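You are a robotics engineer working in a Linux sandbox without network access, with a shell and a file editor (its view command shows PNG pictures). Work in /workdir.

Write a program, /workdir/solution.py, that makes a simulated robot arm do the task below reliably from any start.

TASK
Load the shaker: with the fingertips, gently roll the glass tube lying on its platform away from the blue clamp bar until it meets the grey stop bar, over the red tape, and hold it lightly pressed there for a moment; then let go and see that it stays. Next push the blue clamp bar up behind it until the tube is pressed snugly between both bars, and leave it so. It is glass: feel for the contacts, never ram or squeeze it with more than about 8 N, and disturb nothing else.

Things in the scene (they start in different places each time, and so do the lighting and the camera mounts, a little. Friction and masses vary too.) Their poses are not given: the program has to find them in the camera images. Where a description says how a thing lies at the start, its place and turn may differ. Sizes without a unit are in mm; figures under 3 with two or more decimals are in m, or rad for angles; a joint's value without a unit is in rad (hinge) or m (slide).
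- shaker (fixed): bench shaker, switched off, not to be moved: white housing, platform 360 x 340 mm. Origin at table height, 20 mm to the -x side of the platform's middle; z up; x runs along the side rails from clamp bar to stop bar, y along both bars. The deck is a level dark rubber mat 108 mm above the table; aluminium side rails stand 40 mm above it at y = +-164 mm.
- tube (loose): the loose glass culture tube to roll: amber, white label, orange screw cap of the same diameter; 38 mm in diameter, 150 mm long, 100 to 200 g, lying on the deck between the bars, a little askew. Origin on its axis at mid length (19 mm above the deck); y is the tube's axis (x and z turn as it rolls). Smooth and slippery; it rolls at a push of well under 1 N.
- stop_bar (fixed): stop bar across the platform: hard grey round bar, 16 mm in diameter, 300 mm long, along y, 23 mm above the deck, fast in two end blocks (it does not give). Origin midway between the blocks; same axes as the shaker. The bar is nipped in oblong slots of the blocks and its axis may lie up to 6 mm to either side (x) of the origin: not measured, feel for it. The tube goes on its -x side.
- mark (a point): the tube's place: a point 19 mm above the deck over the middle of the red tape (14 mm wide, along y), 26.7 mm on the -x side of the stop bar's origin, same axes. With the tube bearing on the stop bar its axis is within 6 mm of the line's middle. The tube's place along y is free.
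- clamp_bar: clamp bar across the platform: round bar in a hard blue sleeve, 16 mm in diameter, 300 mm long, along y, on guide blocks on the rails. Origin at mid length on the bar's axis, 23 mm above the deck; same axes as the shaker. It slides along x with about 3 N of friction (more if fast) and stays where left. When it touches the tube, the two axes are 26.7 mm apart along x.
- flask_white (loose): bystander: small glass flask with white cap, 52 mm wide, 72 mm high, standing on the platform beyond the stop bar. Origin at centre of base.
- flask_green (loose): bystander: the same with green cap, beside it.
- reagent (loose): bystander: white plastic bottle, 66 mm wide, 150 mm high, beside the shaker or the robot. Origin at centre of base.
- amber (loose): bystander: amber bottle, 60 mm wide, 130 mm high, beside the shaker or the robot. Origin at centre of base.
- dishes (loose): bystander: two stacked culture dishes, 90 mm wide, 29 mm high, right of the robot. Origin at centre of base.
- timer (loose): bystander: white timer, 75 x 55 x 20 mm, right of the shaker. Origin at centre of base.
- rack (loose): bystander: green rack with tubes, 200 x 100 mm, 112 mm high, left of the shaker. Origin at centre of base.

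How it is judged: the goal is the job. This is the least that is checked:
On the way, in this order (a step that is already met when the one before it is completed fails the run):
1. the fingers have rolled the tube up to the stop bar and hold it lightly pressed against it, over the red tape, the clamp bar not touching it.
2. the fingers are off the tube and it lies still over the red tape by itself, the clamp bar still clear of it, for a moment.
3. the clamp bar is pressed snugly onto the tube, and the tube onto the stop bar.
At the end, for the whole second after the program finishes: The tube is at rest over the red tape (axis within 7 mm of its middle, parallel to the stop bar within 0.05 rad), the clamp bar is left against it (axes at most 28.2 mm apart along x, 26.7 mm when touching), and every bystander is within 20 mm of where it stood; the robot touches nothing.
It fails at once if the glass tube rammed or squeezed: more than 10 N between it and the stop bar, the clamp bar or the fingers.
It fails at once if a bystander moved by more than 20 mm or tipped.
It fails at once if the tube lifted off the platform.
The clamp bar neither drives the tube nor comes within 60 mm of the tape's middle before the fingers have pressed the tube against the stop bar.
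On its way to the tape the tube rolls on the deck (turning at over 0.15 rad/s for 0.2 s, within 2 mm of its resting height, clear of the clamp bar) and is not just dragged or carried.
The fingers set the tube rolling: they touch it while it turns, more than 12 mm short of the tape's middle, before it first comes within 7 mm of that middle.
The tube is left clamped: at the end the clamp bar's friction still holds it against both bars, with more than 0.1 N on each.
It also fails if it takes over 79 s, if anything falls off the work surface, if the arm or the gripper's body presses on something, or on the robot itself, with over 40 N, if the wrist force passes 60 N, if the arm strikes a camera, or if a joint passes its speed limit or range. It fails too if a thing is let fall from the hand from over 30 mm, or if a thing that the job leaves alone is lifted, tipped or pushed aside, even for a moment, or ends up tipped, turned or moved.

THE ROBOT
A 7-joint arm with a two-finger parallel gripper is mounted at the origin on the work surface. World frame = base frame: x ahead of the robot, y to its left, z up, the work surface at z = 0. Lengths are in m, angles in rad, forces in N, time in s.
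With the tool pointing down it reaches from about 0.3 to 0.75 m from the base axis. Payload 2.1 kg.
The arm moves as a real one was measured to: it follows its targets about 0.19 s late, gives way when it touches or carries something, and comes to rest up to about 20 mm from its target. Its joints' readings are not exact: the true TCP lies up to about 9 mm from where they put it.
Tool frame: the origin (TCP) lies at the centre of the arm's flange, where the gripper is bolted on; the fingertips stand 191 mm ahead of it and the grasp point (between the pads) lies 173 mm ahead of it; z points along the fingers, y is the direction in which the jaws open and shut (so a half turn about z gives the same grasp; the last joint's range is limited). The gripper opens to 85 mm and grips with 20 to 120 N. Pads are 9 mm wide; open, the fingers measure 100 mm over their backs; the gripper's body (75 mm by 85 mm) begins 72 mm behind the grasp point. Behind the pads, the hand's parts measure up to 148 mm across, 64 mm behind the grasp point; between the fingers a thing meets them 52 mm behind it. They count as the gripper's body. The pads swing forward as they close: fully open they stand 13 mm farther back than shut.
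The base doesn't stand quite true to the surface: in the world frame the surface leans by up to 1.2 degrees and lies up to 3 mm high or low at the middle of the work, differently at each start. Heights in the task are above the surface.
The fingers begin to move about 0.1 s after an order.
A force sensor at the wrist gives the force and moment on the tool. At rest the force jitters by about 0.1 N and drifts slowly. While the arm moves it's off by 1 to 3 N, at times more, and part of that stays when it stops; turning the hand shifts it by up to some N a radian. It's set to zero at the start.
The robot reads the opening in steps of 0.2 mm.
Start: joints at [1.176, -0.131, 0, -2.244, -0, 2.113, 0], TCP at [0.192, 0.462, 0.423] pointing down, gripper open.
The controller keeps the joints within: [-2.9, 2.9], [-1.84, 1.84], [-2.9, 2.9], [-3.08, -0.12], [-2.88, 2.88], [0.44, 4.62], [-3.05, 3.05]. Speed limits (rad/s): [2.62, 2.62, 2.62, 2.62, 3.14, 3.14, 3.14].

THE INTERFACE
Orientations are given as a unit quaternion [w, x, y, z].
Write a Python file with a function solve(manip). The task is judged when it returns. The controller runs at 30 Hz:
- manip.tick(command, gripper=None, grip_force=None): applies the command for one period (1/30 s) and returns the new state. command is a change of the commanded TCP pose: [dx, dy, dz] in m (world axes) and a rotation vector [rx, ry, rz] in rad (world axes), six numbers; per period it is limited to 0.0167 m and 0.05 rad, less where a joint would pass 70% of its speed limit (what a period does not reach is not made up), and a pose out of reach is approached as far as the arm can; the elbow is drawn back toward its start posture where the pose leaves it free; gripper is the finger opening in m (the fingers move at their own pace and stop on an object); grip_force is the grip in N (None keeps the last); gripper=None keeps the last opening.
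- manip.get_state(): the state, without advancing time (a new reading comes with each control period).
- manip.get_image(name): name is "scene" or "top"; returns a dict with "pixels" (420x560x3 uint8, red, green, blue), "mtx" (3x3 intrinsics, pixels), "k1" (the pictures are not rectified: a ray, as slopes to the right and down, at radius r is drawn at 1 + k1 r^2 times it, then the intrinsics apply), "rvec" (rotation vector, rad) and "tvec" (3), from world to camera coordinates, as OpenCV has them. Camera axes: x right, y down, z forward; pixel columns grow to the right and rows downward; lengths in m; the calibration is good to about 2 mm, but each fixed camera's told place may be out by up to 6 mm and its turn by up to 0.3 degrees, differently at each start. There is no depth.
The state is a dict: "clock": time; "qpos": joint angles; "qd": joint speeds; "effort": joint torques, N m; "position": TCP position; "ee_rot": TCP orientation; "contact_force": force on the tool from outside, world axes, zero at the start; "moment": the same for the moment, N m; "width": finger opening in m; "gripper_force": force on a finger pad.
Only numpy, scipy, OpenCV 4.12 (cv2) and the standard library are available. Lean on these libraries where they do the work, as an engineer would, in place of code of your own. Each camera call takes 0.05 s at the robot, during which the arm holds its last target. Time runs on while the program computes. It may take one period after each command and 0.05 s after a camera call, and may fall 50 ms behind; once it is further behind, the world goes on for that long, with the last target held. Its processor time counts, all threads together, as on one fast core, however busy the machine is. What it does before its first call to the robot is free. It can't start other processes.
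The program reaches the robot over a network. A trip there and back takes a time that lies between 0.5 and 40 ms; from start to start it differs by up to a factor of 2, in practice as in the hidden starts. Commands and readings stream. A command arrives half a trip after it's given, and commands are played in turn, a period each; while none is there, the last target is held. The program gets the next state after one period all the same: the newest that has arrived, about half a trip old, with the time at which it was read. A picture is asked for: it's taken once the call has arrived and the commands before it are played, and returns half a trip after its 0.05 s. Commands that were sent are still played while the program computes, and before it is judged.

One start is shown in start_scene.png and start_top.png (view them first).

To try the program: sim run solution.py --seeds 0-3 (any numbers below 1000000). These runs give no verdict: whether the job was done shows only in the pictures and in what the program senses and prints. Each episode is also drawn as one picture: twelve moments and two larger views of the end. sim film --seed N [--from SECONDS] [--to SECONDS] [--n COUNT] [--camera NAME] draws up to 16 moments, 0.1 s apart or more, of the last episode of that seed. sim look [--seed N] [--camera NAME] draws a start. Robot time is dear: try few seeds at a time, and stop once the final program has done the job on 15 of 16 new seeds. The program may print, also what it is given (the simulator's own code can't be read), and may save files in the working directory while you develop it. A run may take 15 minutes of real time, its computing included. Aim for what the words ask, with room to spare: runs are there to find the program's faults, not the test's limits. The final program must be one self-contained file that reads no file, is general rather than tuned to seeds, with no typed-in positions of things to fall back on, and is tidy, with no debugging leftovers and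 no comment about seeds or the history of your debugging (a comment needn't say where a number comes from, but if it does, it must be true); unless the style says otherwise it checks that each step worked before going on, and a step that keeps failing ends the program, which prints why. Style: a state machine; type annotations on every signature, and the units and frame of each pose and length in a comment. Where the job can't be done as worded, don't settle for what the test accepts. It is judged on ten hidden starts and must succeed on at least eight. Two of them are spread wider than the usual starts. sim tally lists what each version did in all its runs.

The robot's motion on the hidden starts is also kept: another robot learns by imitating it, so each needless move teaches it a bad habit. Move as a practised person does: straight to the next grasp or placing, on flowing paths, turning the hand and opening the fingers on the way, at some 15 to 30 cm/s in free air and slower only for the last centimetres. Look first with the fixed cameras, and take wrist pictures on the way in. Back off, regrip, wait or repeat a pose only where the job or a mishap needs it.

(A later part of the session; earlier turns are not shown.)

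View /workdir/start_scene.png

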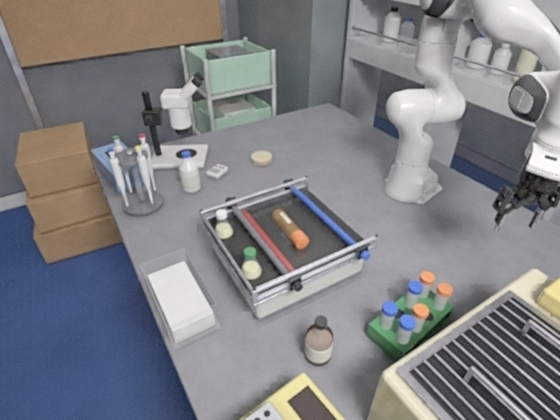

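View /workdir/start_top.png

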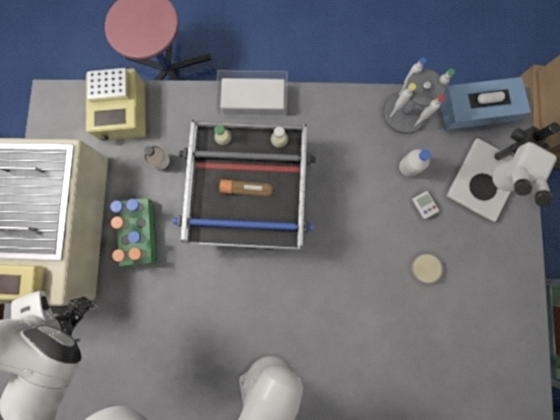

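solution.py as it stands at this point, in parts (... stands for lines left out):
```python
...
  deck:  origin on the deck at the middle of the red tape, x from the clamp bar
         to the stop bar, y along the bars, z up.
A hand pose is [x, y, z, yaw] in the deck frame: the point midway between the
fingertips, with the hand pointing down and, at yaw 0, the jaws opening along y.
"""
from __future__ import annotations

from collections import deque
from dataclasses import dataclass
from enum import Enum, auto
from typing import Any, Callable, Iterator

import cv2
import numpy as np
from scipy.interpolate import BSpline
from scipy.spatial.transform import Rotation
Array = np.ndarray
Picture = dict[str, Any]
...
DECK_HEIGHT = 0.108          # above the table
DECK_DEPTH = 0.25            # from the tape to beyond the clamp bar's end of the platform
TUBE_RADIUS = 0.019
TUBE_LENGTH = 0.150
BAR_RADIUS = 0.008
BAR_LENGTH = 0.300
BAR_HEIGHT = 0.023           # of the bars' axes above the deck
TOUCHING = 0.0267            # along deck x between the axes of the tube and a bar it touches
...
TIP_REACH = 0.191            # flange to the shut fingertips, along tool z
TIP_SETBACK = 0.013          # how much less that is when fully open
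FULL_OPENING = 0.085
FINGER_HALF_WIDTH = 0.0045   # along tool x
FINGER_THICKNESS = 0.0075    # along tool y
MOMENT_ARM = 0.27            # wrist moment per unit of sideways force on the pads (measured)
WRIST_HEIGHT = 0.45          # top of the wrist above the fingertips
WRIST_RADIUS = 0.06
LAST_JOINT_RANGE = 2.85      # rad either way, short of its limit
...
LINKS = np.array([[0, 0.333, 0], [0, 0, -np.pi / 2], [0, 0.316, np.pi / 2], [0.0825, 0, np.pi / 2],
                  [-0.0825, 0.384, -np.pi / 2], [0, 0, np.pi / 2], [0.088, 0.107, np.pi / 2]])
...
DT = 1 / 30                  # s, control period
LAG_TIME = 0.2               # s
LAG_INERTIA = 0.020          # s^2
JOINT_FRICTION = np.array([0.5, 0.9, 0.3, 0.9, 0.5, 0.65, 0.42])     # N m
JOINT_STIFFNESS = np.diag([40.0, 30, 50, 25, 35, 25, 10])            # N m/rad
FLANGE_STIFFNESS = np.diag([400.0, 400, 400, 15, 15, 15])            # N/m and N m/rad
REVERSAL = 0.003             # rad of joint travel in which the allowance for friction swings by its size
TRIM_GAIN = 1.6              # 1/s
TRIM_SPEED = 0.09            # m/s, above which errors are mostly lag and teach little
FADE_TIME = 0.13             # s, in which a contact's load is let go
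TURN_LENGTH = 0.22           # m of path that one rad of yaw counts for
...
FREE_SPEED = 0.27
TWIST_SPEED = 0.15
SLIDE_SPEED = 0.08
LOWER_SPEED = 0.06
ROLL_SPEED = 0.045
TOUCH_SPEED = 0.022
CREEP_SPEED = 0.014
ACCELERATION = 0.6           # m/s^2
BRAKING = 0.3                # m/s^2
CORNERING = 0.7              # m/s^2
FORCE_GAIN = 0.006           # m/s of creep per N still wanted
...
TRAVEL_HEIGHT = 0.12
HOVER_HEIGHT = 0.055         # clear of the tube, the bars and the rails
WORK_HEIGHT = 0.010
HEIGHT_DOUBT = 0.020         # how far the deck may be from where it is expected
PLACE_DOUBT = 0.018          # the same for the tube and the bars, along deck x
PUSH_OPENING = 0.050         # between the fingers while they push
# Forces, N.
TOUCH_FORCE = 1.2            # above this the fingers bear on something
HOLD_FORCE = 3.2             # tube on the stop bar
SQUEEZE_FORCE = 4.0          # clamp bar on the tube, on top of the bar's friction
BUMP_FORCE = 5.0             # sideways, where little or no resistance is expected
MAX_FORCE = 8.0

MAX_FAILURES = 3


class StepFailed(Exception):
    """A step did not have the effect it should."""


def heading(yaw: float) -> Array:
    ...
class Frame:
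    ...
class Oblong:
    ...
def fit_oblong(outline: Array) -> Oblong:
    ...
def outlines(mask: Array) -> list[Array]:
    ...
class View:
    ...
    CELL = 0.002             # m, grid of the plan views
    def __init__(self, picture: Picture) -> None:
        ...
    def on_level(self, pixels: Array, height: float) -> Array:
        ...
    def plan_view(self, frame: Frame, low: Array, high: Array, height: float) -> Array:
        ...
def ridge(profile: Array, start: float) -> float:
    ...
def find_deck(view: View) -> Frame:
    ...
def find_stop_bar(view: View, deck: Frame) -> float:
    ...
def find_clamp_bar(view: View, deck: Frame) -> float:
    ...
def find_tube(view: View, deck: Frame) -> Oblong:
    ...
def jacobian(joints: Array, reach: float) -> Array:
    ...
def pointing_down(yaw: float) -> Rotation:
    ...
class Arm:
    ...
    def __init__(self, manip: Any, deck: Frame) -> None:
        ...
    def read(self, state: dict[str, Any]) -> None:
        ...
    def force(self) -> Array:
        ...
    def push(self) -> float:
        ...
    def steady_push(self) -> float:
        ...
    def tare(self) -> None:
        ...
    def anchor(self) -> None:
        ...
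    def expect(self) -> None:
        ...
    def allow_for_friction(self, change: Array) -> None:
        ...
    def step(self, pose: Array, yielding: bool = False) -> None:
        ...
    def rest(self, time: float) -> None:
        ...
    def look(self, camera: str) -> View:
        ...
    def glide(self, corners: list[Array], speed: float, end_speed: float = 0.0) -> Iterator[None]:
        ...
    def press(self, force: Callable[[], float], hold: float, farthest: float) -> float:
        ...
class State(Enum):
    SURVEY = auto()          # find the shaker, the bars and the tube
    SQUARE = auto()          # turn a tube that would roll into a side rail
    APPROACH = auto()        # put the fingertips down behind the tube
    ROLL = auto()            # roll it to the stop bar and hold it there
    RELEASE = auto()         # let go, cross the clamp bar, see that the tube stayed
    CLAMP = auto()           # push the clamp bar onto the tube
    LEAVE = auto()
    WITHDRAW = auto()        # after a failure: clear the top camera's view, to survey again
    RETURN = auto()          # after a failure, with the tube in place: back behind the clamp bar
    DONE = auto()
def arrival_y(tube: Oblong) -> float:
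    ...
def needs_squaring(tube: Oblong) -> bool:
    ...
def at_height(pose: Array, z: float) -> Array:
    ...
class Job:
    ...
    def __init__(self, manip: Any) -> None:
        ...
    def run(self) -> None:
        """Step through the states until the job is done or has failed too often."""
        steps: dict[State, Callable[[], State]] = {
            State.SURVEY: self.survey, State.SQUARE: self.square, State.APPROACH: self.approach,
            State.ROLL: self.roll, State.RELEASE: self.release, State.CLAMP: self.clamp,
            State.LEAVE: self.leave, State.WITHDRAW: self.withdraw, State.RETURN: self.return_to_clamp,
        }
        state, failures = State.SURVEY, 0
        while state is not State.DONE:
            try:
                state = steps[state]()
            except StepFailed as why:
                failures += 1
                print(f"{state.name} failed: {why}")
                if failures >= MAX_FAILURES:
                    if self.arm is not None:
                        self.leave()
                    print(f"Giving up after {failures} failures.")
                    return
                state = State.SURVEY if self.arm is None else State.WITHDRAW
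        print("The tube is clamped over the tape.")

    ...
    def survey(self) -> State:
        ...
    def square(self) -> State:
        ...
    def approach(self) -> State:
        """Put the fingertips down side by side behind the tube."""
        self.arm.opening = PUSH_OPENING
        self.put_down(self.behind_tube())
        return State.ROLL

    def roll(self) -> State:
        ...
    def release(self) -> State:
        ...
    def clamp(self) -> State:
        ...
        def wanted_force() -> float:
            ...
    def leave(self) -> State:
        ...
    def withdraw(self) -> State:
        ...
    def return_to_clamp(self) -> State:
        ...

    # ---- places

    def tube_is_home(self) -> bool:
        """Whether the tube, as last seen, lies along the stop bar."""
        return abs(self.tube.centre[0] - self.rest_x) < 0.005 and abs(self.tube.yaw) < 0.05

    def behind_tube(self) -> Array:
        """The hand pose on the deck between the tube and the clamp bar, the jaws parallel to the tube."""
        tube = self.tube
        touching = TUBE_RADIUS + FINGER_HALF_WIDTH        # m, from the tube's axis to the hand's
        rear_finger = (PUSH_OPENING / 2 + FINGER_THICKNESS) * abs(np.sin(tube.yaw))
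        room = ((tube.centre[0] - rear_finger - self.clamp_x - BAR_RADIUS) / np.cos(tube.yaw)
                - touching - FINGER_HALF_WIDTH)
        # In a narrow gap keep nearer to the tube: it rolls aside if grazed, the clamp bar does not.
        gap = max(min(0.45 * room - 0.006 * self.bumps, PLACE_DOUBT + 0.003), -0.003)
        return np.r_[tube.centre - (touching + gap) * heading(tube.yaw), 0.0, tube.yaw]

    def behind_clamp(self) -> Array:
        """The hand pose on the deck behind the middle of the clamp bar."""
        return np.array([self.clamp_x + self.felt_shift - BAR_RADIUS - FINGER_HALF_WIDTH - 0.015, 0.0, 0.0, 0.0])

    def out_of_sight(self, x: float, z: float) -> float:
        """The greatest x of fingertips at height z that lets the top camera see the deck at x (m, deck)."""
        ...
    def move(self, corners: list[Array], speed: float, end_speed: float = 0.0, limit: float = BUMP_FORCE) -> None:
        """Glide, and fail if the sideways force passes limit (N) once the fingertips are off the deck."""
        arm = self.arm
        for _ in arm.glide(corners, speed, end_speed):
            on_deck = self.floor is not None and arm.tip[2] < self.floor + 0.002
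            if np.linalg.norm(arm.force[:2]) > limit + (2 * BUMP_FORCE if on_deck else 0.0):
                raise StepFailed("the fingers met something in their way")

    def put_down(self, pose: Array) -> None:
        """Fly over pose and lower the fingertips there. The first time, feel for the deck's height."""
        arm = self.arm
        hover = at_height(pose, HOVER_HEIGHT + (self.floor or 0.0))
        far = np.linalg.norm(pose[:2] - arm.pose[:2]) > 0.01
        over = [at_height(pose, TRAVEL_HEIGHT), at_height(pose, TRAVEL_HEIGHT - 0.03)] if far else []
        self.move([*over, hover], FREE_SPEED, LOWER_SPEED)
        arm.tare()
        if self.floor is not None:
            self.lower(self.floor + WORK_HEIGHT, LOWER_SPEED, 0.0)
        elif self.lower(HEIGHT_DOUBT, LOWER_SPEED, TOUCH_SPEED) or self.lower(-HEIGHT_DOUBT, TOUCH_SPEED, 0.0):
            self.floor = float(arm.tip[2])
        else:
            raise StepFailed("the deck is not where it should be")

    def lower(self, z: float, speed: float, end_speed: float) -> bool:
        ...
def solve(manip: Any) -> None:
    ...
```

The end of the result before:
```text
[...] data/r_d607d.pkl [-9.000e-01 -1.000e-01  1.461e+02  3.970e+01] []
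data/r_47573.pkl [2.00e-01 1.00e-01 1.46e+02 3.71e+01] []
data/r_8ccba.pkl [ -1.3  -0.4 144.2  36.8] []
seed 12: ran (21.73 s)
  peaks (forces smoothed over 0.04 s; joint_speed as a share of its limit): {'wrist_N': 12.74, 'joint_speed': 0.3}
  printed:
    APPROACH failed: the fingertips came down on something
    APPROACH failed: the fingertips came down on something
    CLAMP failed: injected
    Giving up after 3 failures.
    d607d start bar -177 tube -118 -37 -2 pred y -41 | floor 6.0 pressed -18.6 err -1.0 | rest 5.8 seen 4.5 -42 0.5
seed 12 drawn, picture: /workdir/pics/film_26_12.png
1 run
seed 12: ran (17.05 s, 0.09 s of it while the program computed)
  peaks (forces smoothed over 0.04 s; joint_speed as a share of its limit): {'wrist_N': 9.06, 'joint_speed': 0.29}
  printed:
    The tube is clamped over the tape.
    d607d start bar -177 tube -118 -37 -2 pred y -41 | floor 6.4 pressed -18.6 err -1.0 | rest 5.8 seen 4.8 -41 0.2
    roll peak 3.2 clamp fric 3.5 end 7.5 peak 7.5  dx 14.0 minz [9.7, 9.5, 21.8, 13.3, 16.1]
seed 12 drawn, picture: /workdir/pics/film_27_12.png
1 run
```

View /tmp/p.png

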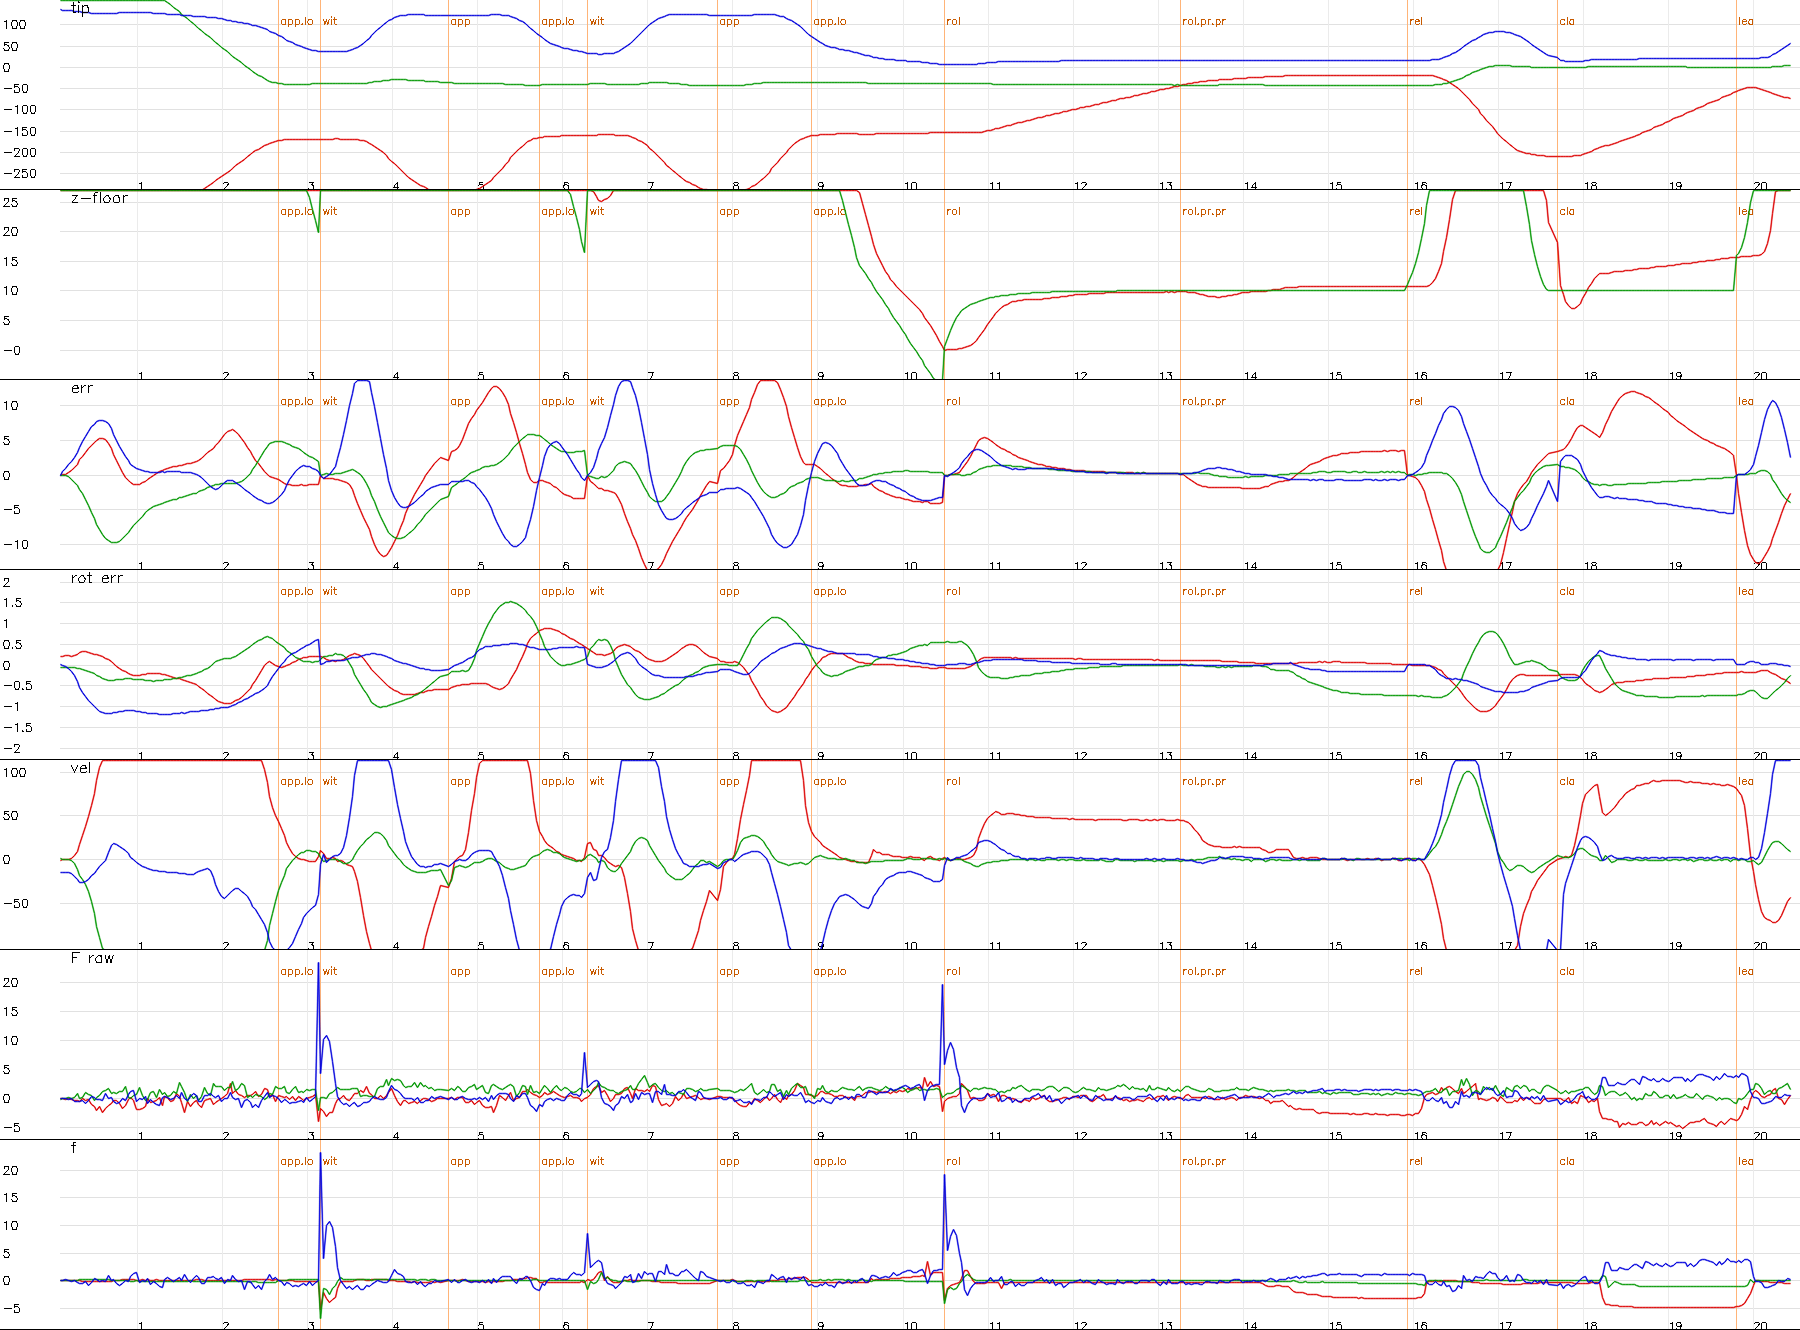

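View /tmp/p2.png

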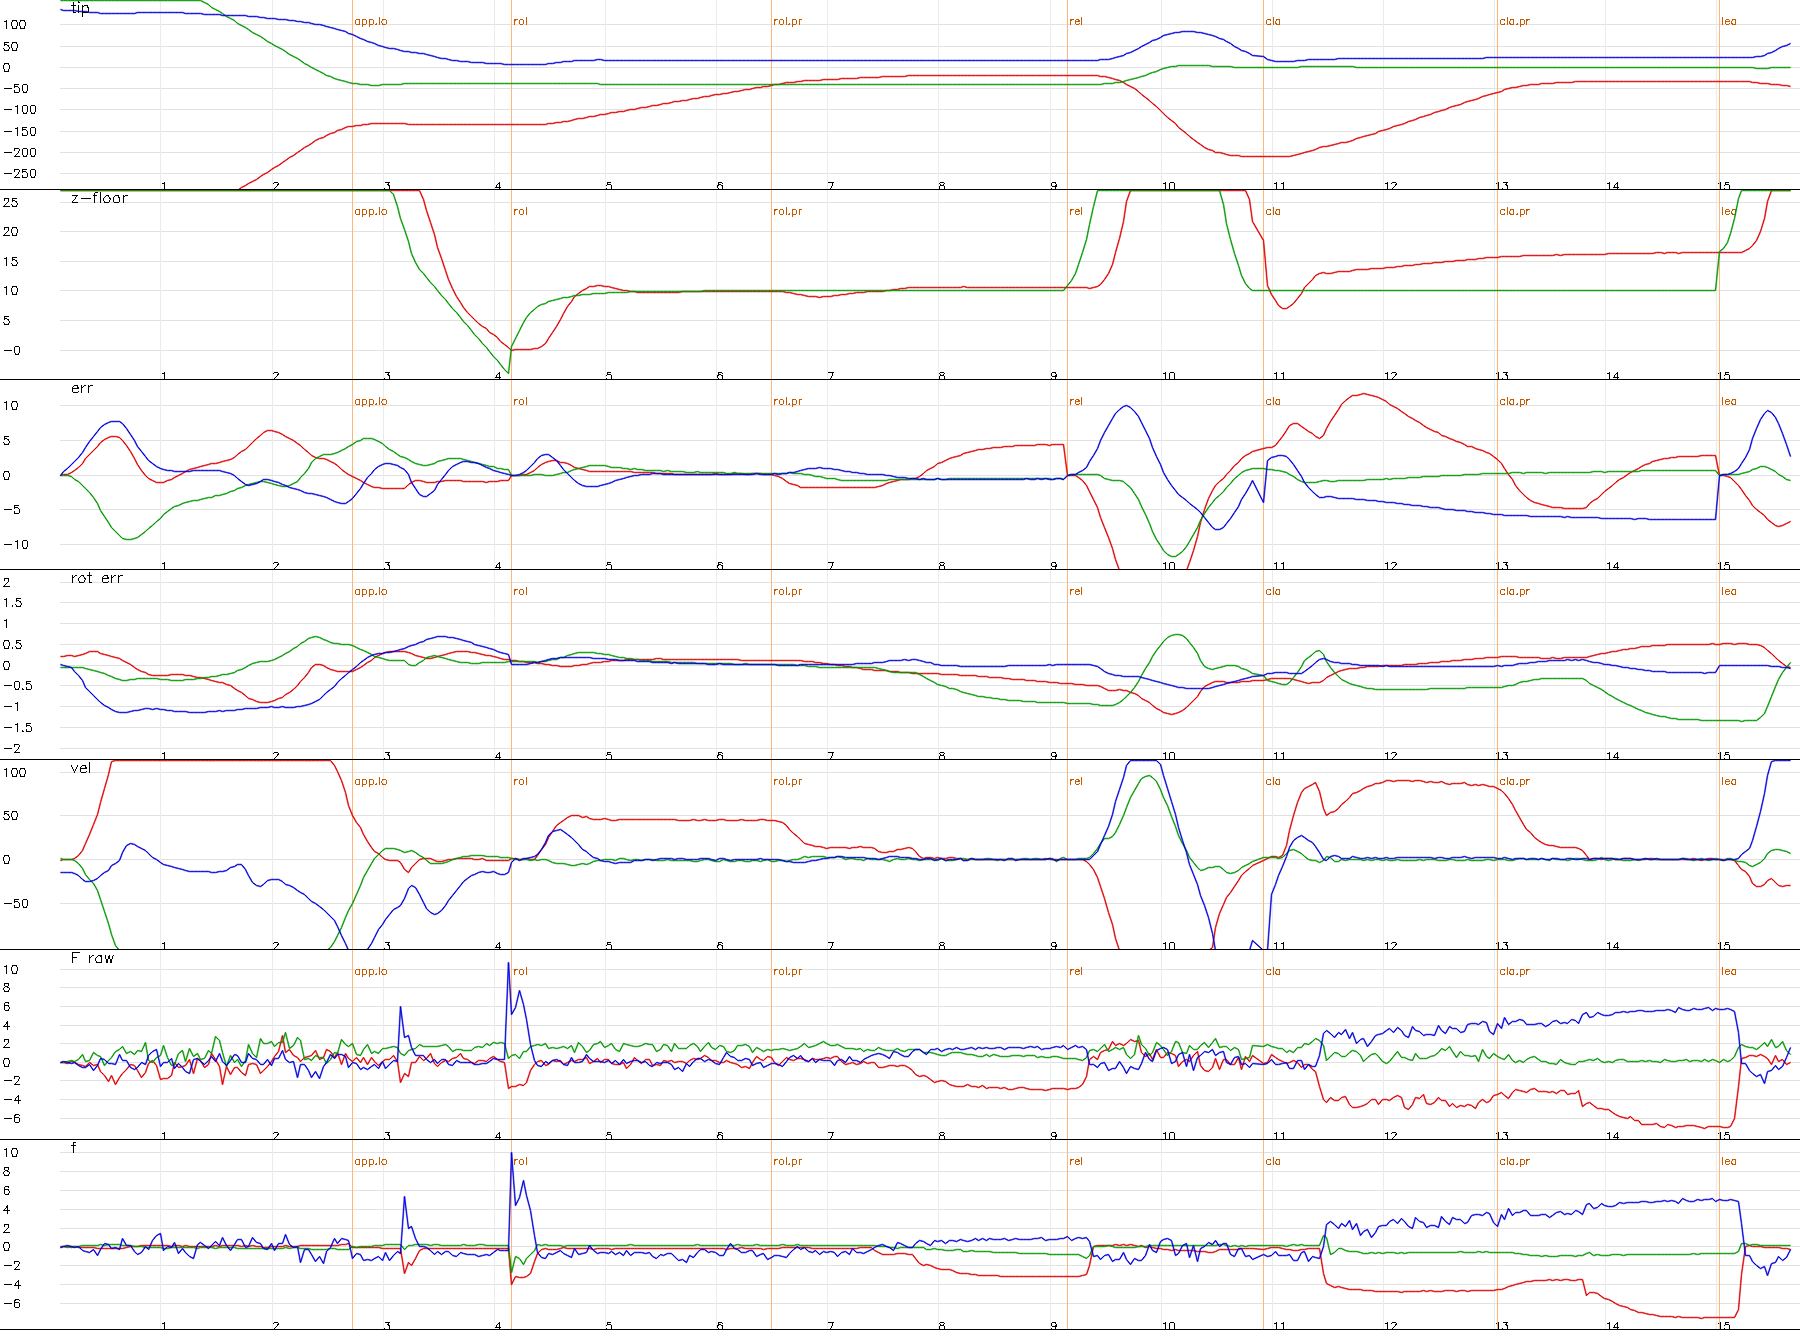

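```bash
cd /workdir; python3 - <<'E'
s=open('solution.py').read()
def rep(a,b):
    global s
    assert s.count(a)==1,(s.count(a),a)
    s=s.replace(a,b)
rep("from collections import deque","from collections import Counter, deque")
rep("MAX_FAILURES = 3\n","MAX_FAILURES = 3             # of any one step\n")
rep("        state, failures = State.SURVEY, 0\n","        failures: Counter[State] = Counter()\n        state = State.SURVEY\n")
rep("failures += 1","failures[state] += 1"); rep("if failures >= MAX","if failures[state] >= MAX")
rep('print(f"Giving up after {failures} failures.")','print(f"Giving up: {state.name} failed {MAX_FAILURES} times.")')
a=s.index("    def behind_tube("); b=s.index("    def behind_clamp(")
s=s[:a]+'''    def room_behind_tube(self) -> float:
        """The fingers' play between the tube and the clamp bar, square to the tube, m."""
        rear_finger = (PUSH_OPENING / 2 + FINGER_THICKNESS) * abs(np.sin(self.tube.yaw))
        to_bar = (self.tube.centre[0] - rear_finger - self.clamp_x - BAR_RADIUS) / np.cos(self.tube.yaw)
        return float(to_bar - TUBE_RADIUS - 2 * FINGER_HALF_WIDTH)

    def behind_tube(self) -> Array:
        """The hand pose on the deck between the tube and the clamp bar, the jaws parallel to the tube."""
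        # A grazed tube rolls aside, so a bump was most likely the clamp bar: keep farther from that.
        gap = np.clip(self.room_behind_tube() / 2 - 0.006 * self.bumps, -0.003, PLACE_DOUBT + 0.003)
        return np.r_[self.tube.centre - (TUBE_RADIUS + FINGER_HALF_WIDTH + gap) * heading(self.tube.yaw),
                     0.0, self.tube.yaw]

'''+s[b:]
rep("        self.put_down(self.behind_tube())\n","        narrow = self.room_behind_tube() < 2 * PLACE_DOUBT\n        self.put_down(self.behind_tube(), LOWER_SPEED / 2 if narrow else LOWER_SPEED)\n")
rep('''    def put_down(self, pose: Array) -> None:
        """Fly over pose and lower the fingertips there. The first time, feel for the deck's height."""''','''    def put_down(self, pose: Array, speed: float = LOWER_SPEED) -> None:
        """Fly over pose and lower the fingertips there at speed (m/s). The first time, feel for the deck."""''')
rep("self.move([*over, hover], FREE_SPEED, LOWER_SPEED)","self.move([*over, hover], FREE_SPEED, speed)")
rep("self.lower(self.floor + WORK_HEIGHT, LOWER_SPEED, 0.0)","self.lower(self.floor + WORK_HEIGHT, speed, 0.0)")
rep("self.lower(HEIGHT_DOUBT, LOWER_SPEED, TOUCH_SPEED)","self.lower(HEIGHT_DOUBT, speed, TOUCH_SPEED)")
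open('solution.py','w').write(s)
E
cat solution.py devtail.py > inj1.py; cat >> inj1.py <<'E'
_pr=Arm.press; _n=[0]
def press(s,f,h,far):
    _n[0]+=1
    if _n[0]==2: raise StepFailed('injected')
    return _pr(s,f,h,far)
Arm.press=press
E
sim run inj1.py --seeds 17; cat solution.py
```

```text
seed 17: ran (24.26 s)
  peaks (forces smoothed over 0.04 s; joint_speed as a share of its limit): {'wrist_N': 8.25, 'joint_speed': 0.34}
  printed:
    CLAMP failed: injected
    The tube is clamped over the tape.
    c3b8b start bar -190 tube -127 17 5 pred y 28 | floor 6.8 pressed -13.5 err 7.7 | rest 2.4 seen 3.6 25 -0.2
seed 17 drawn, picture: /workdir/pics/film_28_17.png
1 run
"""Load the shaker: roll the glass tube to the stop bar, then clamp it there.

Lengths are in m, angles in rad, forces in N and times in s. There are two frames:
  world: the robot's base frame.
  deck:  origin on the deck at the middle of the red tape, x from the clamp bar
         to the stop bar, y along the bars, z up.
A hand pose is [x, y, z, yaw] in the deck frame: the point midway between the
fingertips, with the hand pointing down and, at yaw 0, the jaws opening along y.
"""
from __future__ import annotations

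from collections import Counter, deque
from dataclasses import dataclass
from enum import Enum, auto
from typing import Any, Callable, Iterator

import cv2
import numpy as np
from scipy.interpolate import BSpline
from scipy.spatial.transform import Rotation

Array = np.ndarray
Picture = dict[str, Any]

# Sizes of the things, m.
DECK_HEIGHT = 0.108          # above the table
DECK_DEPTH = 0.25            # from the tape to beyond the clamp bar's end of the platform
TUBE_RADIUS = 0.019
TUBE_LENGTH = 0.150
BAR_RADIUS = 0.008
BAR_LENGTH = 0.300
BAR_HEIGHT = 0.023           # of the bars' axes above the deck
TOUCHING = 0.0267            # along deck x between the axes of the tube and a bar it touches

# Sizes of the robot, m.
TIP_REACH = 0.191            # flange to the shut fingertips, along tool z
TIP_SETBACK = 0.013          # how much less that is when fully open
FULL_OPENING = 0.085
FINGER_HALF_WIDTH = 0.0045   # along tool x
FINGER_THICKNESS = 0.0075    # along tool y
MOMENT_ARM = 0.27            # wrist moment per unit of sideways force on the pads (measured)
WRIST_HEIGHT = 0.45          # top of the wrist above the fingertips
WRIST_RADIUS = 0.06
LAST_JOINT_RANGE = 2.85      # rad either way, short of its limit

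# The arm's links as modified Denavit-Hartenberg rows: a (m), d (m), alpha (rad).
LINKS = np.array([[0, 0.333, 0], [0, 0, -np.pi / 2], [0, 0.316, np.pi / 2], [0.0825, 0, np.pi / 2],
                  [-0.0825, 0.384, -np.pi / 2], [0, 0, np.pi / 2], [0.088, 0.107, np.pi / 2]])

# Following of the reference pose. The figures for the arm are a model that fits its recorded motion.
DT = 1 / 30                  # s, control period
LAG_TIME = 0.2               # s
LAG_INERTIA = 0.020          # s^2
JOINT_FRICTION = np.array([0.5, 0.9, 0.3, 0.9, 0.5, 0.65, 0.42])     # N m
JOINT_STIFFNESS = np.diag([40.0, 30, 50, 25, 35, 25, 10])            # N m/rad
FLANGE_STIFFNESS = np.diag([400.0, 400, 400, 15, 15, 15])            # N/m and N m/rad
REVERSAL = 0.003             # rad of joint travel in which the allowance for friction swings by its size
TRIM_GAIN = 1.6              # 1/s
TRIM_SPEED = 0.09            # m/s, above which errors are mostly lag and teach little
FADE_TIME = 0.13             # s, in which a contact's load is let go
TURN_LENGTH = 0.22           # m of path that one rad of yaw counts for

# Speeds, m/s.
FREE_SPEED = 0.27
TWIST_SPEED = 0.15
SLIDE_SPEED = 0.08
LOWER_SPEED = 0.06
ROLL_SPEED = 0.045
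TOUCH_SPEED = 0.022
CREEP_SPEED = 0.014
ACCELERATION = 0.6           # m/s^2
BRAKING = 0.3                # m/s^2
CORNERING = 0.7              # m/s^2
FORCE_GAIN = 0.006           # m/s of creep per N still wanted

# Heights of the fingertips above the deck, and clearances, m.
TRAVEL_HEIGHT = 0.12
HOVER_HEIGHT = 0.055         # clear of the tube, the bars and the rails
WORK_HEIGHT = 0.010
HEIGHT_DOUBT = 0.020         # how far the deck may be from where it is expected
PLACE_DOUBT = 0.018          # the same for the tube and the bars, along deck x
PUSH_OPENING = 0.050         # between the fingers while they push

# Forces, N.
TOUCH_FORCE = 1.2            # above this the fingers bear on something
HOLD_FORCE = 3.2             # tube on the stop bar
SQUEEZE_FORCE = 4.0          # clamp bar on the tube, on top of the bar's friction
BUMP_FORCE = 5.0             # sideways, where little or no resistance is expected
MAX_FORCE = 8.0

MAX_FAILURES = 3             # of any one step


class StepFailed(Exception):
    """A step did not have the effect it should."""


def heading(yaw: float) -> Array:
    """The level unit vector [x, y] at angle yaw from x."""
    return np.array([np.cos(yaw), np.sin(yaw)])


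# --------------------------------------------------------------------------- seeing

@dataclass
class Frame:
    """An upright frame."""
    origin: Array            # [x, y, z], m, world
    turn: Rotation           # from this frame's axes to the world's


@dataclass
class Oblong:
    """A long thing lying level, in the frame of the outline it was fitted to."""
    centre: Array            # [x, y], m
    yaw: float               # rad, from y to its axis, within +-pi/2
    length: float            # m
    width: float             # m


def fit_oblong(outline: Array) -> Oblong:
    """The rectangle with the same area moments as the hull of outline ([x, y] rows, m)."""
    m = cv2.moments(cv2.convexHull((1000 * outline).astype(np.float32)))
    spread, axes = np.linalg.eigh(np.array([[m["mu20"], m["mu11"]], [m["mu11"], m["mu02"]]]) / m["m00"])
    width, length = np.sqrt(12 * spread) / 1000
    yaw = (np.arctan2(axes[1, 0], axes[0, 0]) + np.pi / 2) % np.pi - np.pi / 2
    return Oblong(np.array([m["m10"], m["m01"]]) / m["m00"] / 1000, float(yaw), float(length), float(width))


def outlines(mask: Array) -> list[Array]:
    """The outer contours ([column, row] rows) of the blobs in mask, largest first, without specks."""
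    found, _ = cv2.findContours(mask.astype(np.uint8), cv2.RETR_EXTERNAL, cv2.CHAIN_APPROX_SIMPLE)
    found = sorted((c for c in found if cv2.contourArea(c) > 40), key=cv2.contourArea, reverse=True)
    return [c[:, 0].astype(float) for c in found]


class View:
    """One calibrated picture."""

    CELL = 0.002             # m, grid of the plan views

    def __init__(self, picture: Picture) -> None:
        self.matrix = np.asarray(picture["mtx"], float)
        self.distortion = np.array([picture["k1"], 0.0, 0.0, 0.0])
        self.rvec = np.asarray(picture["rvec"], float)
        self.tvec = np.asarray(picture["tvec"], float)
        self.to_world = Rotation.from_rotvec(self.rvec).inv()
        self.eye = -self.to_world.apply(self.tvec)                   # m, world
        self.colours = cv2.GaussianBlur(picture["pixels"].astype(np.float32), (0, 0), 0.7)

    def on_level(self, pixels: Array, height: float) -> Array:
        """Where the pixels' rays meet the level at height (m, world): [x, y] rows, m, world."""
        slopes = cv2.undistortPoints(pixels[:, None], self.matrix, self.distortion)[:, 0]
        rays = self.to_world.apply(np.c_[slopes, np.ones(len(slopes))])
        return self.eye[:2] + rays[:, :2] * (height - self.eye[2]) / rays[:, 2:]

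    def plan_view(self, frame: Frame, low: Array, high: Array, height: float) -> Array:
        """The colours on the level at height between the corners low and high (m, in frame).

        Columns run along x and rows along y. The colours are balanced so that the background is grey.
        """
        x, y = np.meshgrid(np.arange(low[0], high[0], self.CELL), np.arange(low[1], high[1], self.CELL))
        points = frame.origin + frame.turn.apply(np.c_[x.ravel(), y.ravel(), np.full(x.size, height)])
        pixels, _ = cv2.projectPoints(points, self.rvec, self.tvec, self.matrix, self.distortion)
        plan = cv2.remap(self.colours, pixels.reshape(*x.shape, 2).astype(np.float32), None, cv2.INTER_LINEAR)
        background = np.median(plan[::4, ::4], axis=(0, 1)) + 1
        return plan * (background.mean() / background)


def ridge(profile: Array, start: float) -> float:
    """The x (m) of the middle of the peak in a plan view's profile that begins at x = start."""
    weights = np.maximum(profile - (profile.max() + profile.min()) / 2, 0) + 1e-9
    return float(start + View.CELL * np.average(np.arange(len(profile)), weights=weights))


def find_deck(view: View) -> Frame:
    """The deck frame, from a blue bar with red tape beyond it."""
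    red, green, blue = cv2.split(view.colours)
    blueness = (blue - np.maximum(red, green)) / (red + green + blue + 30)
    for level in (0.04, 0.06, 0.025, 0.09):
        for outline in outlines(blueness > level):
            bar = fit_oblong(view.on_level(outline, DECK_HEIGHT + BAR_HEIGHT))
            if abs(bar.length - BAR_LENGTH) > 0.025 or bar.width > 0.045:
                continue
            frame = Frame(np.r_[bar.centre, DECK_HEIGHT], Rotation.from_euler("z", bar.yaw))
            low, high = np.array([0.06, -0.13]), np.array([0.32, 0.13])     # m, from the bar's middle
            red, green, blue = cv2.split(view.plan_view(frame, low, high, 0.0))
            redness = np.median(red - green - np.abs(green - blue), axis=0)
            if redness.max() < 8:
                continue
            return Frame(frame.origin + frame.turn.apply([ridge(redness, low[0]), 0, 0]), frame.turn)
    raise StepFailed("the blue clamp bar and the red tape are not in sight")


def find_stop_bar(view: View, deck: Frame) -> float:
    """The x of the stop bar's axis (m, deck): the pale stripe beyond the tape."""
    low, high = np.array([TOUCHING - 0.018, -0.13]), np.array([TOUCHING + 0.019, 0.13])      # m, deck
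    return ridge(np.median(view.plan_view(deck, low, high, BAR_HEIGHT).min(axis=2), axis=0), low[0])


def find_clamp_bar(view: View, deck: Frame) -> float:
    """The x of the clamp bar's axis (m, deck): the blue stripe before the tape."""
    low, high = np.array([-DECK_DEPTH, -0.13]), np.array([0.0, 0.13])       # m, deck
    red, green, blue = cv2.split(view.plan_view(deck, low, high, BAR_HEIGHT))
    blueness = np.percentile(blue - np.maximum(red, green), 70, axis=0)
    if blueness.max() < 8:
        raise StepFailed("the clamp bar is not in sight")
    return ridge(np.maximum(blueness, 0), low[0])


def find_tube(view: View, deck: Frame) -> Oblong:
    """The tube in the deck frame: the amber and orange thing before the stop bar."""
    low, high = np.array([-DECK_DEPTH, -0.16]), np.array([0.035, 0.16])     # m, deck
    red, green, blue = cv2.split(view.plan_view(deck, low, high, TUBE_RADIUS))
    amber = np.minimum(red - green, green - blue - 0.12 * (red - green))    # nil on the red tape
    half_area = int(TUBE_LENGTH * TUBE_RADIUS / view.CELL ** 2)             # cells
    typical = float(np.sort(amber, axis=None)[-half_area])
    for share in (0.6, 0.35):
        blobs = outlines(amber > max(share * typical, 3.0))
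        for count in range(1, len(blobs) + 1):                              # glare can cut it in pieces
            tube = fit_oblong(low + view.CELL * np.vstack(blobs[:count]))   # a slanting view enlarges it
            if 0.85 < tube.length / TUBE_LENGTH < 1.25 and 0.6 < tube.width / (2 * TUBE_RADIUS) < 1.7:
                return tube
    raise StepFailed("the tube is not in sight between the bars")


# --------------------------------------------------------------------------- moving

def jacobian(joints: Array, reach: float) -> Array:
    """From joint speeds to the twist (world axes) of the point reach (m) ahead of the flange."""
    link = np.eye(4)
    axes, points = np.zeros((7, 3)), np.zeros((7, 3))
    for i, ((a, d, alpha), angle) in enumerate(zip(LINKS, joints)):
        ca, sa, c, s = np.cos(alpha), np.sin(alpha), np.cos(angle), np.sin(angle)
        link = link @ [[c, -s, 0, a], [s * ca, c * ca, -sa, -d * sa], [s * sa, c * sa, ca, d * ca], [0, 0, 0, 1]]
        axes[i], points[i] = link[:3, 2], link[:3, 3]
    return np.vstack([np.cross(axes, points[-1] + reach * axes[-1] - points).T, axes.T])


def pointing_down(yaw: float) -> Rotation:
    """The hand's orientation in the deck frame at yaw."""
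    return Rotation.from_euler("xz", [np.pi, yaw])


class Arm:
    """Leads the fingertips along a reference pose and feels what they touch.

    The arm's target is the reference plus offsets, each [x, y, z] in m and a rotation
    vector in rad, deck axes: an allowance for the joints' friction, a trim learnt
    in free air, the strain of pushing a load, and what is fading out after a contact.
    """

    def __init__(self, manip: Any, deck: Frame) -> None:
        self.manip = manip
        self.deck = deck
        self.opening = FULL_OPENING                       # m, ordered
        self.reach = TIP_REACH - TIP_SETBACK              # m, flange to fingertips as modelled
        self.readings: deque[Array] = deque(maxlen=6)     # [force x, y, z] rows, N, deck
        self.zero = np.zeros(3)                           # N, deck
        self.dragging = np.zeros(7)                       # -1 to 1: the way each joint last went
        self.allowance = np.zeros(6)
        self.trim = np.zeros(6)
        self.read(manip.get_state())
        self.pose = np.zeros(4)                           # the reference
        self.target_turn = self.turn                      # deck
        self.target_flange = self.tip - self.turn.apply([0, 0, self.reach])       # m, deck
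        self.anchor()

    def read(self, state: dict[str, Any]) -> None:
        """Take in a state. Sideways forces come from the moment, which is quiet while the arm moves."""
        to_deck = self.deck.turn.inv()
        self.joints = np.asarray(state["qpos"])
        self.turn = to_deck * Rotation.from_quat(np.roll(state["ee_rot"], -1))    # deck
        self.tip = to_deck.apply(state["position"] - self.deck.origin) + self.turn.apply([0, 0, self.reach])
        moment = to_deck.apply(state["moment"])
        self.readings.append(np.array([-moment[1] / MOMENT_ARM, moment[0] / MOMENT_ARM, state["contact_force"][2]]))

    @property
    def force(self) -> Array:
        """The force on the fingers since the last tare, N, deck."""
        return self.readings[-1] - self.zero

    @property
    def push(self) -> float:
        """How hard the fingers push along deck x, N."""
        return float(-self.force[0])

    @property
    def steady_push(self) -> float:
        """The same over the last few periods."""
        return float(self.zero[0] - np.median(self.readings, axis=0)[0])

    def tare(self) -> None:
        """Take the latest readings as no contact."""
        self.zero = np.median(self.readings, axis=0)

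    def anchor(self) -> None:
        """Restart the reference from where the hand is, letting any load on it fade out."""
        across = self.turn.apply([1, 0, 0])
        self.pose = np.r_[self.tip, np.unwrap([self.pose[3], np.arctan2(across[1], across[0])])[1]]
        self.speed = 0.0                                  # m/s, of the reference
        self.expected = self.pose.copy()                  # the pose of a lagging, frictionless arm ...
< truncated lines 311-387 >
...n) for column in path.T]))
            yield
        self.speed = end_speed

    def press(self, force: Callable[[], float], hold: float, farthest: float) -> float:
        """Creep along x until the fingers have pushed with force() for hold (s).

        Returns the fingertips' x; gives up beyond x = farthest (both m, deck).
        """
        held = 0.0
        for _ in range(round(9.0 / DT)):
            wanting = force() - self.push
            held = held + DT if abs(wanting) < 0.9 else 0.0
            if held >= hold:
                return float(self.tip[0])
            if self.tip[0] > farthest:
                raise StepFailed("no resistance where the stop bar should give it")
            speed = np.clip(FORCE_GAIN * wanting, -2 * CREEP_SPEED, CREEP_SPEED)
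            self.step(self.pose + [speed * DT, 0, 0, 0], yielding=True)
        raise StepFailed("the pressing force did not settle")


# --------------------------------------------------------------------------- the job

class State(Enum):
    SURVEY = auto()          # find the shaker, the bars and the tube
    SQUARE = auto()          # turn a tube that would roll into a side rail
    APPROACH = auto()        # put the fingertips down behind the tube
    ROLL = auto()            # roll it to the stop bar and hold it there
    RELEASE = auto()         # let go, cross the clamp bar, see that the tube stayed
    CLAMP = auto()           # push the clamp bar onto the tube
    LEAVE = auto()
    WITHDRAW = auto()        # after a failure: clear the top camera's view, to survey again
    RETURN = auto()          # after a failure, with the tube in place: back behind the clamp bar
    DONE = auto()


def arrival_y(tube: Oblong) -> float:
    """Where the tube's middle will lie at the stop bar (m, deck y).

    It rolls square to its own axis until its leading end meets the bar, then swings about that end.
    """
    sine, cosine = np.sin(tube.yaw), np.cos(tube.yaw)
    half = TUBE_LENGTH / 2 - 0.005                        # m, middle to where the end bears on the bar
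    run = TUBE_RADIUS * (1 - cosine) - half * abs(sine) - tube.centre[0]
    return float(tube.centre[1] + max(run, 0.0) * sine / cosine + np.sign(sine) * half * (1 - cosine))


def needs_squaring(tube: Oblong) -> bool:
    """Whether the tube lies too askew to reach the stop bar clear of the side rails."""
    room = (BAR_LENGTH - TUBE_LENGTH) / 2 - 0.003         # m, for its middle either side of y = 0
    return abs(tube.yaw) > 0.8 or (abs(tube.yaw) > 0.15 and abs(arrival_y(tube)) > room)


def at_height(pose: Array, z: float) -> Array:
    """The hand pose moved to height z (m, deck)."""
    return np.array([pose[0], pose[1], z, pose[3]])


class Job:
    """The state machine. Each state's method does its step, checks it and returns the next state."""

    def __init__(self, manip: Any) -> None:
        self.manip = manip
        self.arm: Arm | None = None
        self.deck: Frame
        self.tube: Oblong                                 # deck
        self.clamp_x = 0.0                                # m, deck: the clamp bar's axis
        self.rest_x = 0.0                                 # m, deck: the tube's axis when on the stop bar
        self.eye = np.zeros(3)                            # m, deck: the top camera
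        self.floor: float | None = None                   # m, deck z at which the fingertips felt the deck
        self.felt_shift: float | None = None              # m, deck x: the stop as felt less as seen
        self.bumps = 0                                    # times the fingertips came down on something

    def run(self) -> None:
        """Step through the states until the job is done or has failed too often."""
        steps: dict[State, Callable[[], State]] = {
            State.SURVEY: self.survey, State.SQUARE: self.square, State.APPROACH: self.approach,
            State.ROLL: self.roll, State.RELEASE: self.release, State.CLAMP: self.clamp,
            State.LEAVE: self.leave, State.WITHDRAW: self.withdraw, State.RETURN: self.return_to_clamp,
        }
        failures: Counter[State] = Counter()
        state = State.SURVEY
        while state is not State.DONE:
            try:
                state = steps[state]()
            except StepFailed as why:
                failures[state] += 1
                print(f"{state.name} failed: {why}")
                if failures[state] >= MAX_FAILURES:
                    if self.arm is not None:
                        self.leave()
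                    print(f"Giving up: {state.name} failed {MAX_FAILURES} times.")
                    return
                state = State.SURVEY if self.arm is None else State.WITHDRAW
        print("The tube is clamped over the tape.")

    # ---- states

    def survey(self) -> State:
        """Find the fixed things once, the tube and the clamp bar every time."""
        if self.arm is None:
            view = View(self.manip.get_image("top"))
            self.deck = find_deck(view)
            self.rest_x = find_stop_bar(view, self.deck) - TOUCHING
            self.eye = self.deck.turn.inv().apply(view.eye - self.deck.origin)
        else:
            view = self.arm.look("top")
        self.clamp_x = find_clamp_bar(view, self.deck)
        self.tube = find_tube(view, self.deck)
        if self.arm is None:
            self.arm = Arm(self.manip, self.deck)
        if self.felt_shift is not None and self.tube_is_home():
            return State.RETURN
        return State.SQUARE if needs_squaring(self.tube) else State.APPROACH

    def square(self) -> State:
        """Straddle the tube with open fingers and twist it parallel to the bars, without gripping."""
        arm, skew = self.arm, self.tube.yaw
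        half = FULL_OPENING / 2
        # Angles from the tube's axis to the jaws' axis: both fingers touching it, and well clear of it.
        touching = np.arcsin(TUBE_RADIUS / np.hypot(half, FINGER_HALF_WIDTH)) + np.arctan2(FINGER_HALF_WIDTH, half)
        clear = touching + 0.55
        # With the hand pointing down, the last joint's angle is the place's bearing less the hand's, in the world.
        place = self.deck.origin + self.deck.turn.apply(np.r_[self.tube.centre, 0.0])
        last_joint = np.arctan2(place[1], place[0]) - self.deck.turn.as_rotvec()[2] - skew - np.sign(skew) * clear
        if abs(last_joint) > LAST_JOINT_RANGE:
            skew -= np.sign(skew) * np.pi                 # turn the tube the other way round
        side = np.sign(skew)

        arm.opening = FULL_OPENING
        self.put_down(np.r_[self.tube.centre, 0.0, skew + side * clear])
        start = at_height(arm.pose, self.floor + WORK_HEIGHT)
        turned = np.r_[start[:3], side * touching]
        self.move([start, start, turned], TWIST_SPEED)

        self.tube.yaw = 0.0
        loose = turned + [0, 0, 0, side * 0.3]
        top = self.floor + HOVER_HEIGHT + 0.01
        self.move([loose, at_height(loose, top), at_height(loose, top), at_height(self.behind_tube(), top)], FREE_SPEED)
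        if abs(find_tube(arm.look("scene"), self.deck).yaw) > 0.15:
            raise StepFailed("the tube did not turn parallel to the bars")
        return State.APPROACH

    def approach(self) -> State:
        """Put the fingertips down side by side behind the tube."""
        self.arm.opening = PUSH_OPENING
        narrow = self.room_behind_tube() < 2 * PLACE_DOUBT
        self.put_down(self.behind_tube(), LOWER_SPEED / 2 if narrow else LOWER_SPEED)
        return State.ROLL

    def roll(self) -> State:
        """Roll the tube on, turning the hand parallel to the stop bar, and hold it pressed there."""
        arm = self.arm
        self.felt_shift = None
        contact_x = self.rest_x - TUBE_RADIUS - FINGER_HALF_WIDTH        # m, deck: fingertips with the tube home
        start = at_height(arm.pose, self.floor + WORK_HEIGHT)
        near = np.array([max(contact_x - PLACE_DOUBT, start[0]), arrival_y(self.tube), start[2], 0.0])
        self.move([start, start + 0.1 * (near - start), near], ROLL_SPEED, CREEP_SPEED)
        shift = arm.press(lambda: HOLD_FORCE, 1.2, contact_x + PLACE_DOUBT + 0.005) - contact_x
        if shift < -PLACE_DOUBT - 0.005:
            raise StepFailed("the tube stopped short of the stop bar")
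        self.felt_shift = shift
        return State.RELEASE

    def release(self) -> State:
        """Let go, hop behind the clamp bar and look whether the tube has stayed."""
        arm = self.arm
        arm.anchor()
        behind = self.behind_clamp()
        behind[0] = min(behind[0], self.out_of_sight(self.rest_x - TUBE_RADIUS - 0.008, 0.02))
        self.move([arm.pose + [-0.02, 0, 0.015, 0],
                   np.array([self.clamp_x + 0.06, arm.pose[1] / 3, self.floor + 0.075, 0.0]),
                   at_height(behind, self.floor + 0.08), at_height(behind, self.floor + 0.05),
                   at_height(behind, self.floor + WORK_HEIGHT)], FREE_SPEED)
        self.tube = find_tube(arm.look("top"), self.deck)
        if not self.tube_is_home():
            raise StepFailed("the tube did not stay over the tape")
        return State.CLAMP

    def clamp(self) -> State:
        """Slide the clamp bar up to the tube and press it on."""
        arm = self.arm
        # m, deck: the fingertips with the clamp bar on the tube
        snug_x = self.rest_x + self.felt_shift - TOUCHING - BAR_RADIUS - FINGER_HALF_WIDTH
        near = np.array([max(snug_x - 0.012, arm.pose[0]), 0.0, self.floor + WORK_HEIGHT, 0.0])
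        self.move([near], SLIDE_SPEED, CREEP_SPEED, limit=MAX_FORCE + 1)
        friction = MAX_FORCE

        def wanted_force() -> float:
            """The least push felt while creeping is the bar's friction; the squeeze comes on top."""
            nonlocal friction
            if arm.push > TOUCH_FORCE and arm.steady_push > TOUCH_FORCE:
                friction = min(friction, arm.steady_push)
            return min(friction + SQUEEZE_FORCE, MAX_FORCE)

        if arm.press(wanted_force, 0.8, snug_x + 0.007) < snug_x - 0.005:
            raise StepFailed("the clamp bar stopped short of the tube")
        return State.LEAVE

    def leave(self) -> State:
        """Take the fingers off, back and up."""
        arm = self.arm
        arm.anchor()
        back = arm.pose - [0.02, 0, 0, 0]
        self.move([back + [0.005, 0, 0.004, 0], at_height(back, max(back[2], HOVER_HEIGHT + 0.015))],
                  FREE_SPEED, limit=np.inf)
        return State.DONE

    def withdraw(self) -> State:
        """Rise from the deck and draw back until the top camera sees the clamp bar and the tube."""
        arm = self.arm
        arm.anchor()
        away = np.array([self.out_of_sight(self.clamp_x, TRAVEL_HEIGHT), arm.pose[1], TRAVEL_HEIGHT, 0.0])
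        risen = [at_height(arm.pose, max(arm.pose[2], z)) for z in (HOVER_HEIGHT, TRAVEL_HEIGHT)]
        self.move([*risen, away], FREE_SPEED, limit=np.inf)
        arm.rest(LAG_TIME)
        arm.tare()
        return State.SURVEY

    def return_to_clamp(self) -> State:
        """Put the fingertips down behind the clamp bar again."""
        self.put_down(self.behind_clamp())
        return State.CLAMP

    # ---- places

    def tube_is_home(self) -> bool:
        """Whether the tube, as last seen, lies along the stop bar."""
        return abs(self.tube.centre[0] - self.rest_x) < 0.005 and abs(self.tube.yaw) < 0.05

    def room_behind_tube(self) -> float:
        """The fingers' play between the tube and the clamp bar, square to the tube, m."""
        rear_finger = (PUSH_OPENING / 2 + FINGER_THICKNESS) * abs(np.sin(self.tube.yaw))
        to_bar = (self.tube.centre[0] - rear_finger - self.clamp_x - BAR_RADIUS) / np.cos(self.tube.yaw)
        return float(to_bar - TUBE_RADIUS - 2 * FINGER_HALF_WIDTH)

    def behind_tube(self) -> Array:
        """The hand pose on the deck between the tube and the clamp bar, the jaws parallel to the tube."""
        # A grazed tube rolls aside, so a bump was most likely the clamp bar: keep farther from that.
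        gap = np.clip(self.room_behind_tube() / 2 - 0.006 * self.bumps, -0.003, PLACE_DOUBT + 0.003)
        return np.r_[self.tube.centre - (TUBE_RADIUS + FINGER_HALF_WIDTH + gap) * heading(self.tube.yaw),
                     0.0, self.tube.yaw]

    def behind_clamp(self) -> Array:
        """The hand pose on the deck behind the middle of the clamp bar."""
        return np.array([self.clamp_x + self.felt_shift - BAR_RADIUS - FINGER_HALF_WIDTH - 0.015, 0.0, 0.0, 0.0])

    def out_of_sight(self, x: float, z: float) -> float:
        """The greatest x of fingertips at height z that lets the top camera see the deck at x (m, deck)."""
        return float(x + (self.eye[0] - x) * (z + WRIST_HEIGHT) / self.eye[2] - WRIST_RADIUS)

    # ---- moves

    def move(self, corners: list[Array], speed: float, end_speed: float = 0.0, limit: float = BUMP_FORCE) -> None:
        """Glide, and fail if the sideways force passes limit (N) once the fingertips are off the deck."""
        arm = self.arm
        for _ in arm.glide(corners, speed, end_speed):
            on_deck = self.floor is not None and arm.tip[2] < self.floor + 0.002
            if np.linalg.norm(arm.force[:2]) > limit + (2 * BUMP_FORCE if on_deck else 0.0):
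                raise StepFailed("the fingers met something in their way")

    def put_down(self, pose: Array, speed: float = LOWER_SPEED) -> None:
        """Fly over pose and lower the fingertips there at speed (m/s). The first time, feel for the deck."""
        arm = self.arm
        hover = at_height(pose, HOVER_HEIGHT + (self.floor or 0.0))
        far = np.linalg.norm(pose[:2] - arm.pose[:2]) > 0.01
        over = [at_height(pose, TRAVEL_HEIGHT), at_height(pose, TRAVEL_HEIGHT - 0.03)] if far else []
        self.move([*over, hover], FREE_SPEED, speed)
        arm.tare()
        if self.floor is not None:
            self.lower(self.floor + WORK_HEIGHT, speed, 0.0)
        elif self.lower(HEIGHT_DOUBT, speed, TOUCH_SPEED) or self.lower(-HEIGHT_DOUBT, TOUCH_SPEED, 0.0):
            self.floor = float(arm.tip[2])
        else:
            raise StepFailed("the deck is not where it should be")

    def lower(self, z: float, speed: float, end_speed: float) -> bool:
        """Lower the fingertips to z (m, deck); returns whether the deck stopped them."""
        arm = self.arm
        last_z = arm.tip[2]
        for _ in arm.glide([at_height(arm.pose, z)], speed, end_speed):
            stalled = last_z - arm.tip[2] < 0.6 * arm.speed * DT
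            last_z = arm.tip[2]
            if arm.force[2] > (3.0 if stalled else 7.0):
                arm.anchor()
                if arm.tip[2] > HEIGHT_DOUBT:
                    self.bumps += 1
                    raise StepFailed("the fingertips came down on something")
                return True
        return False


def solve(manip: Any) -> None:
    """Load the shaker."""
    cv2.setNumThreads(1)
    Job(manip).run()
```

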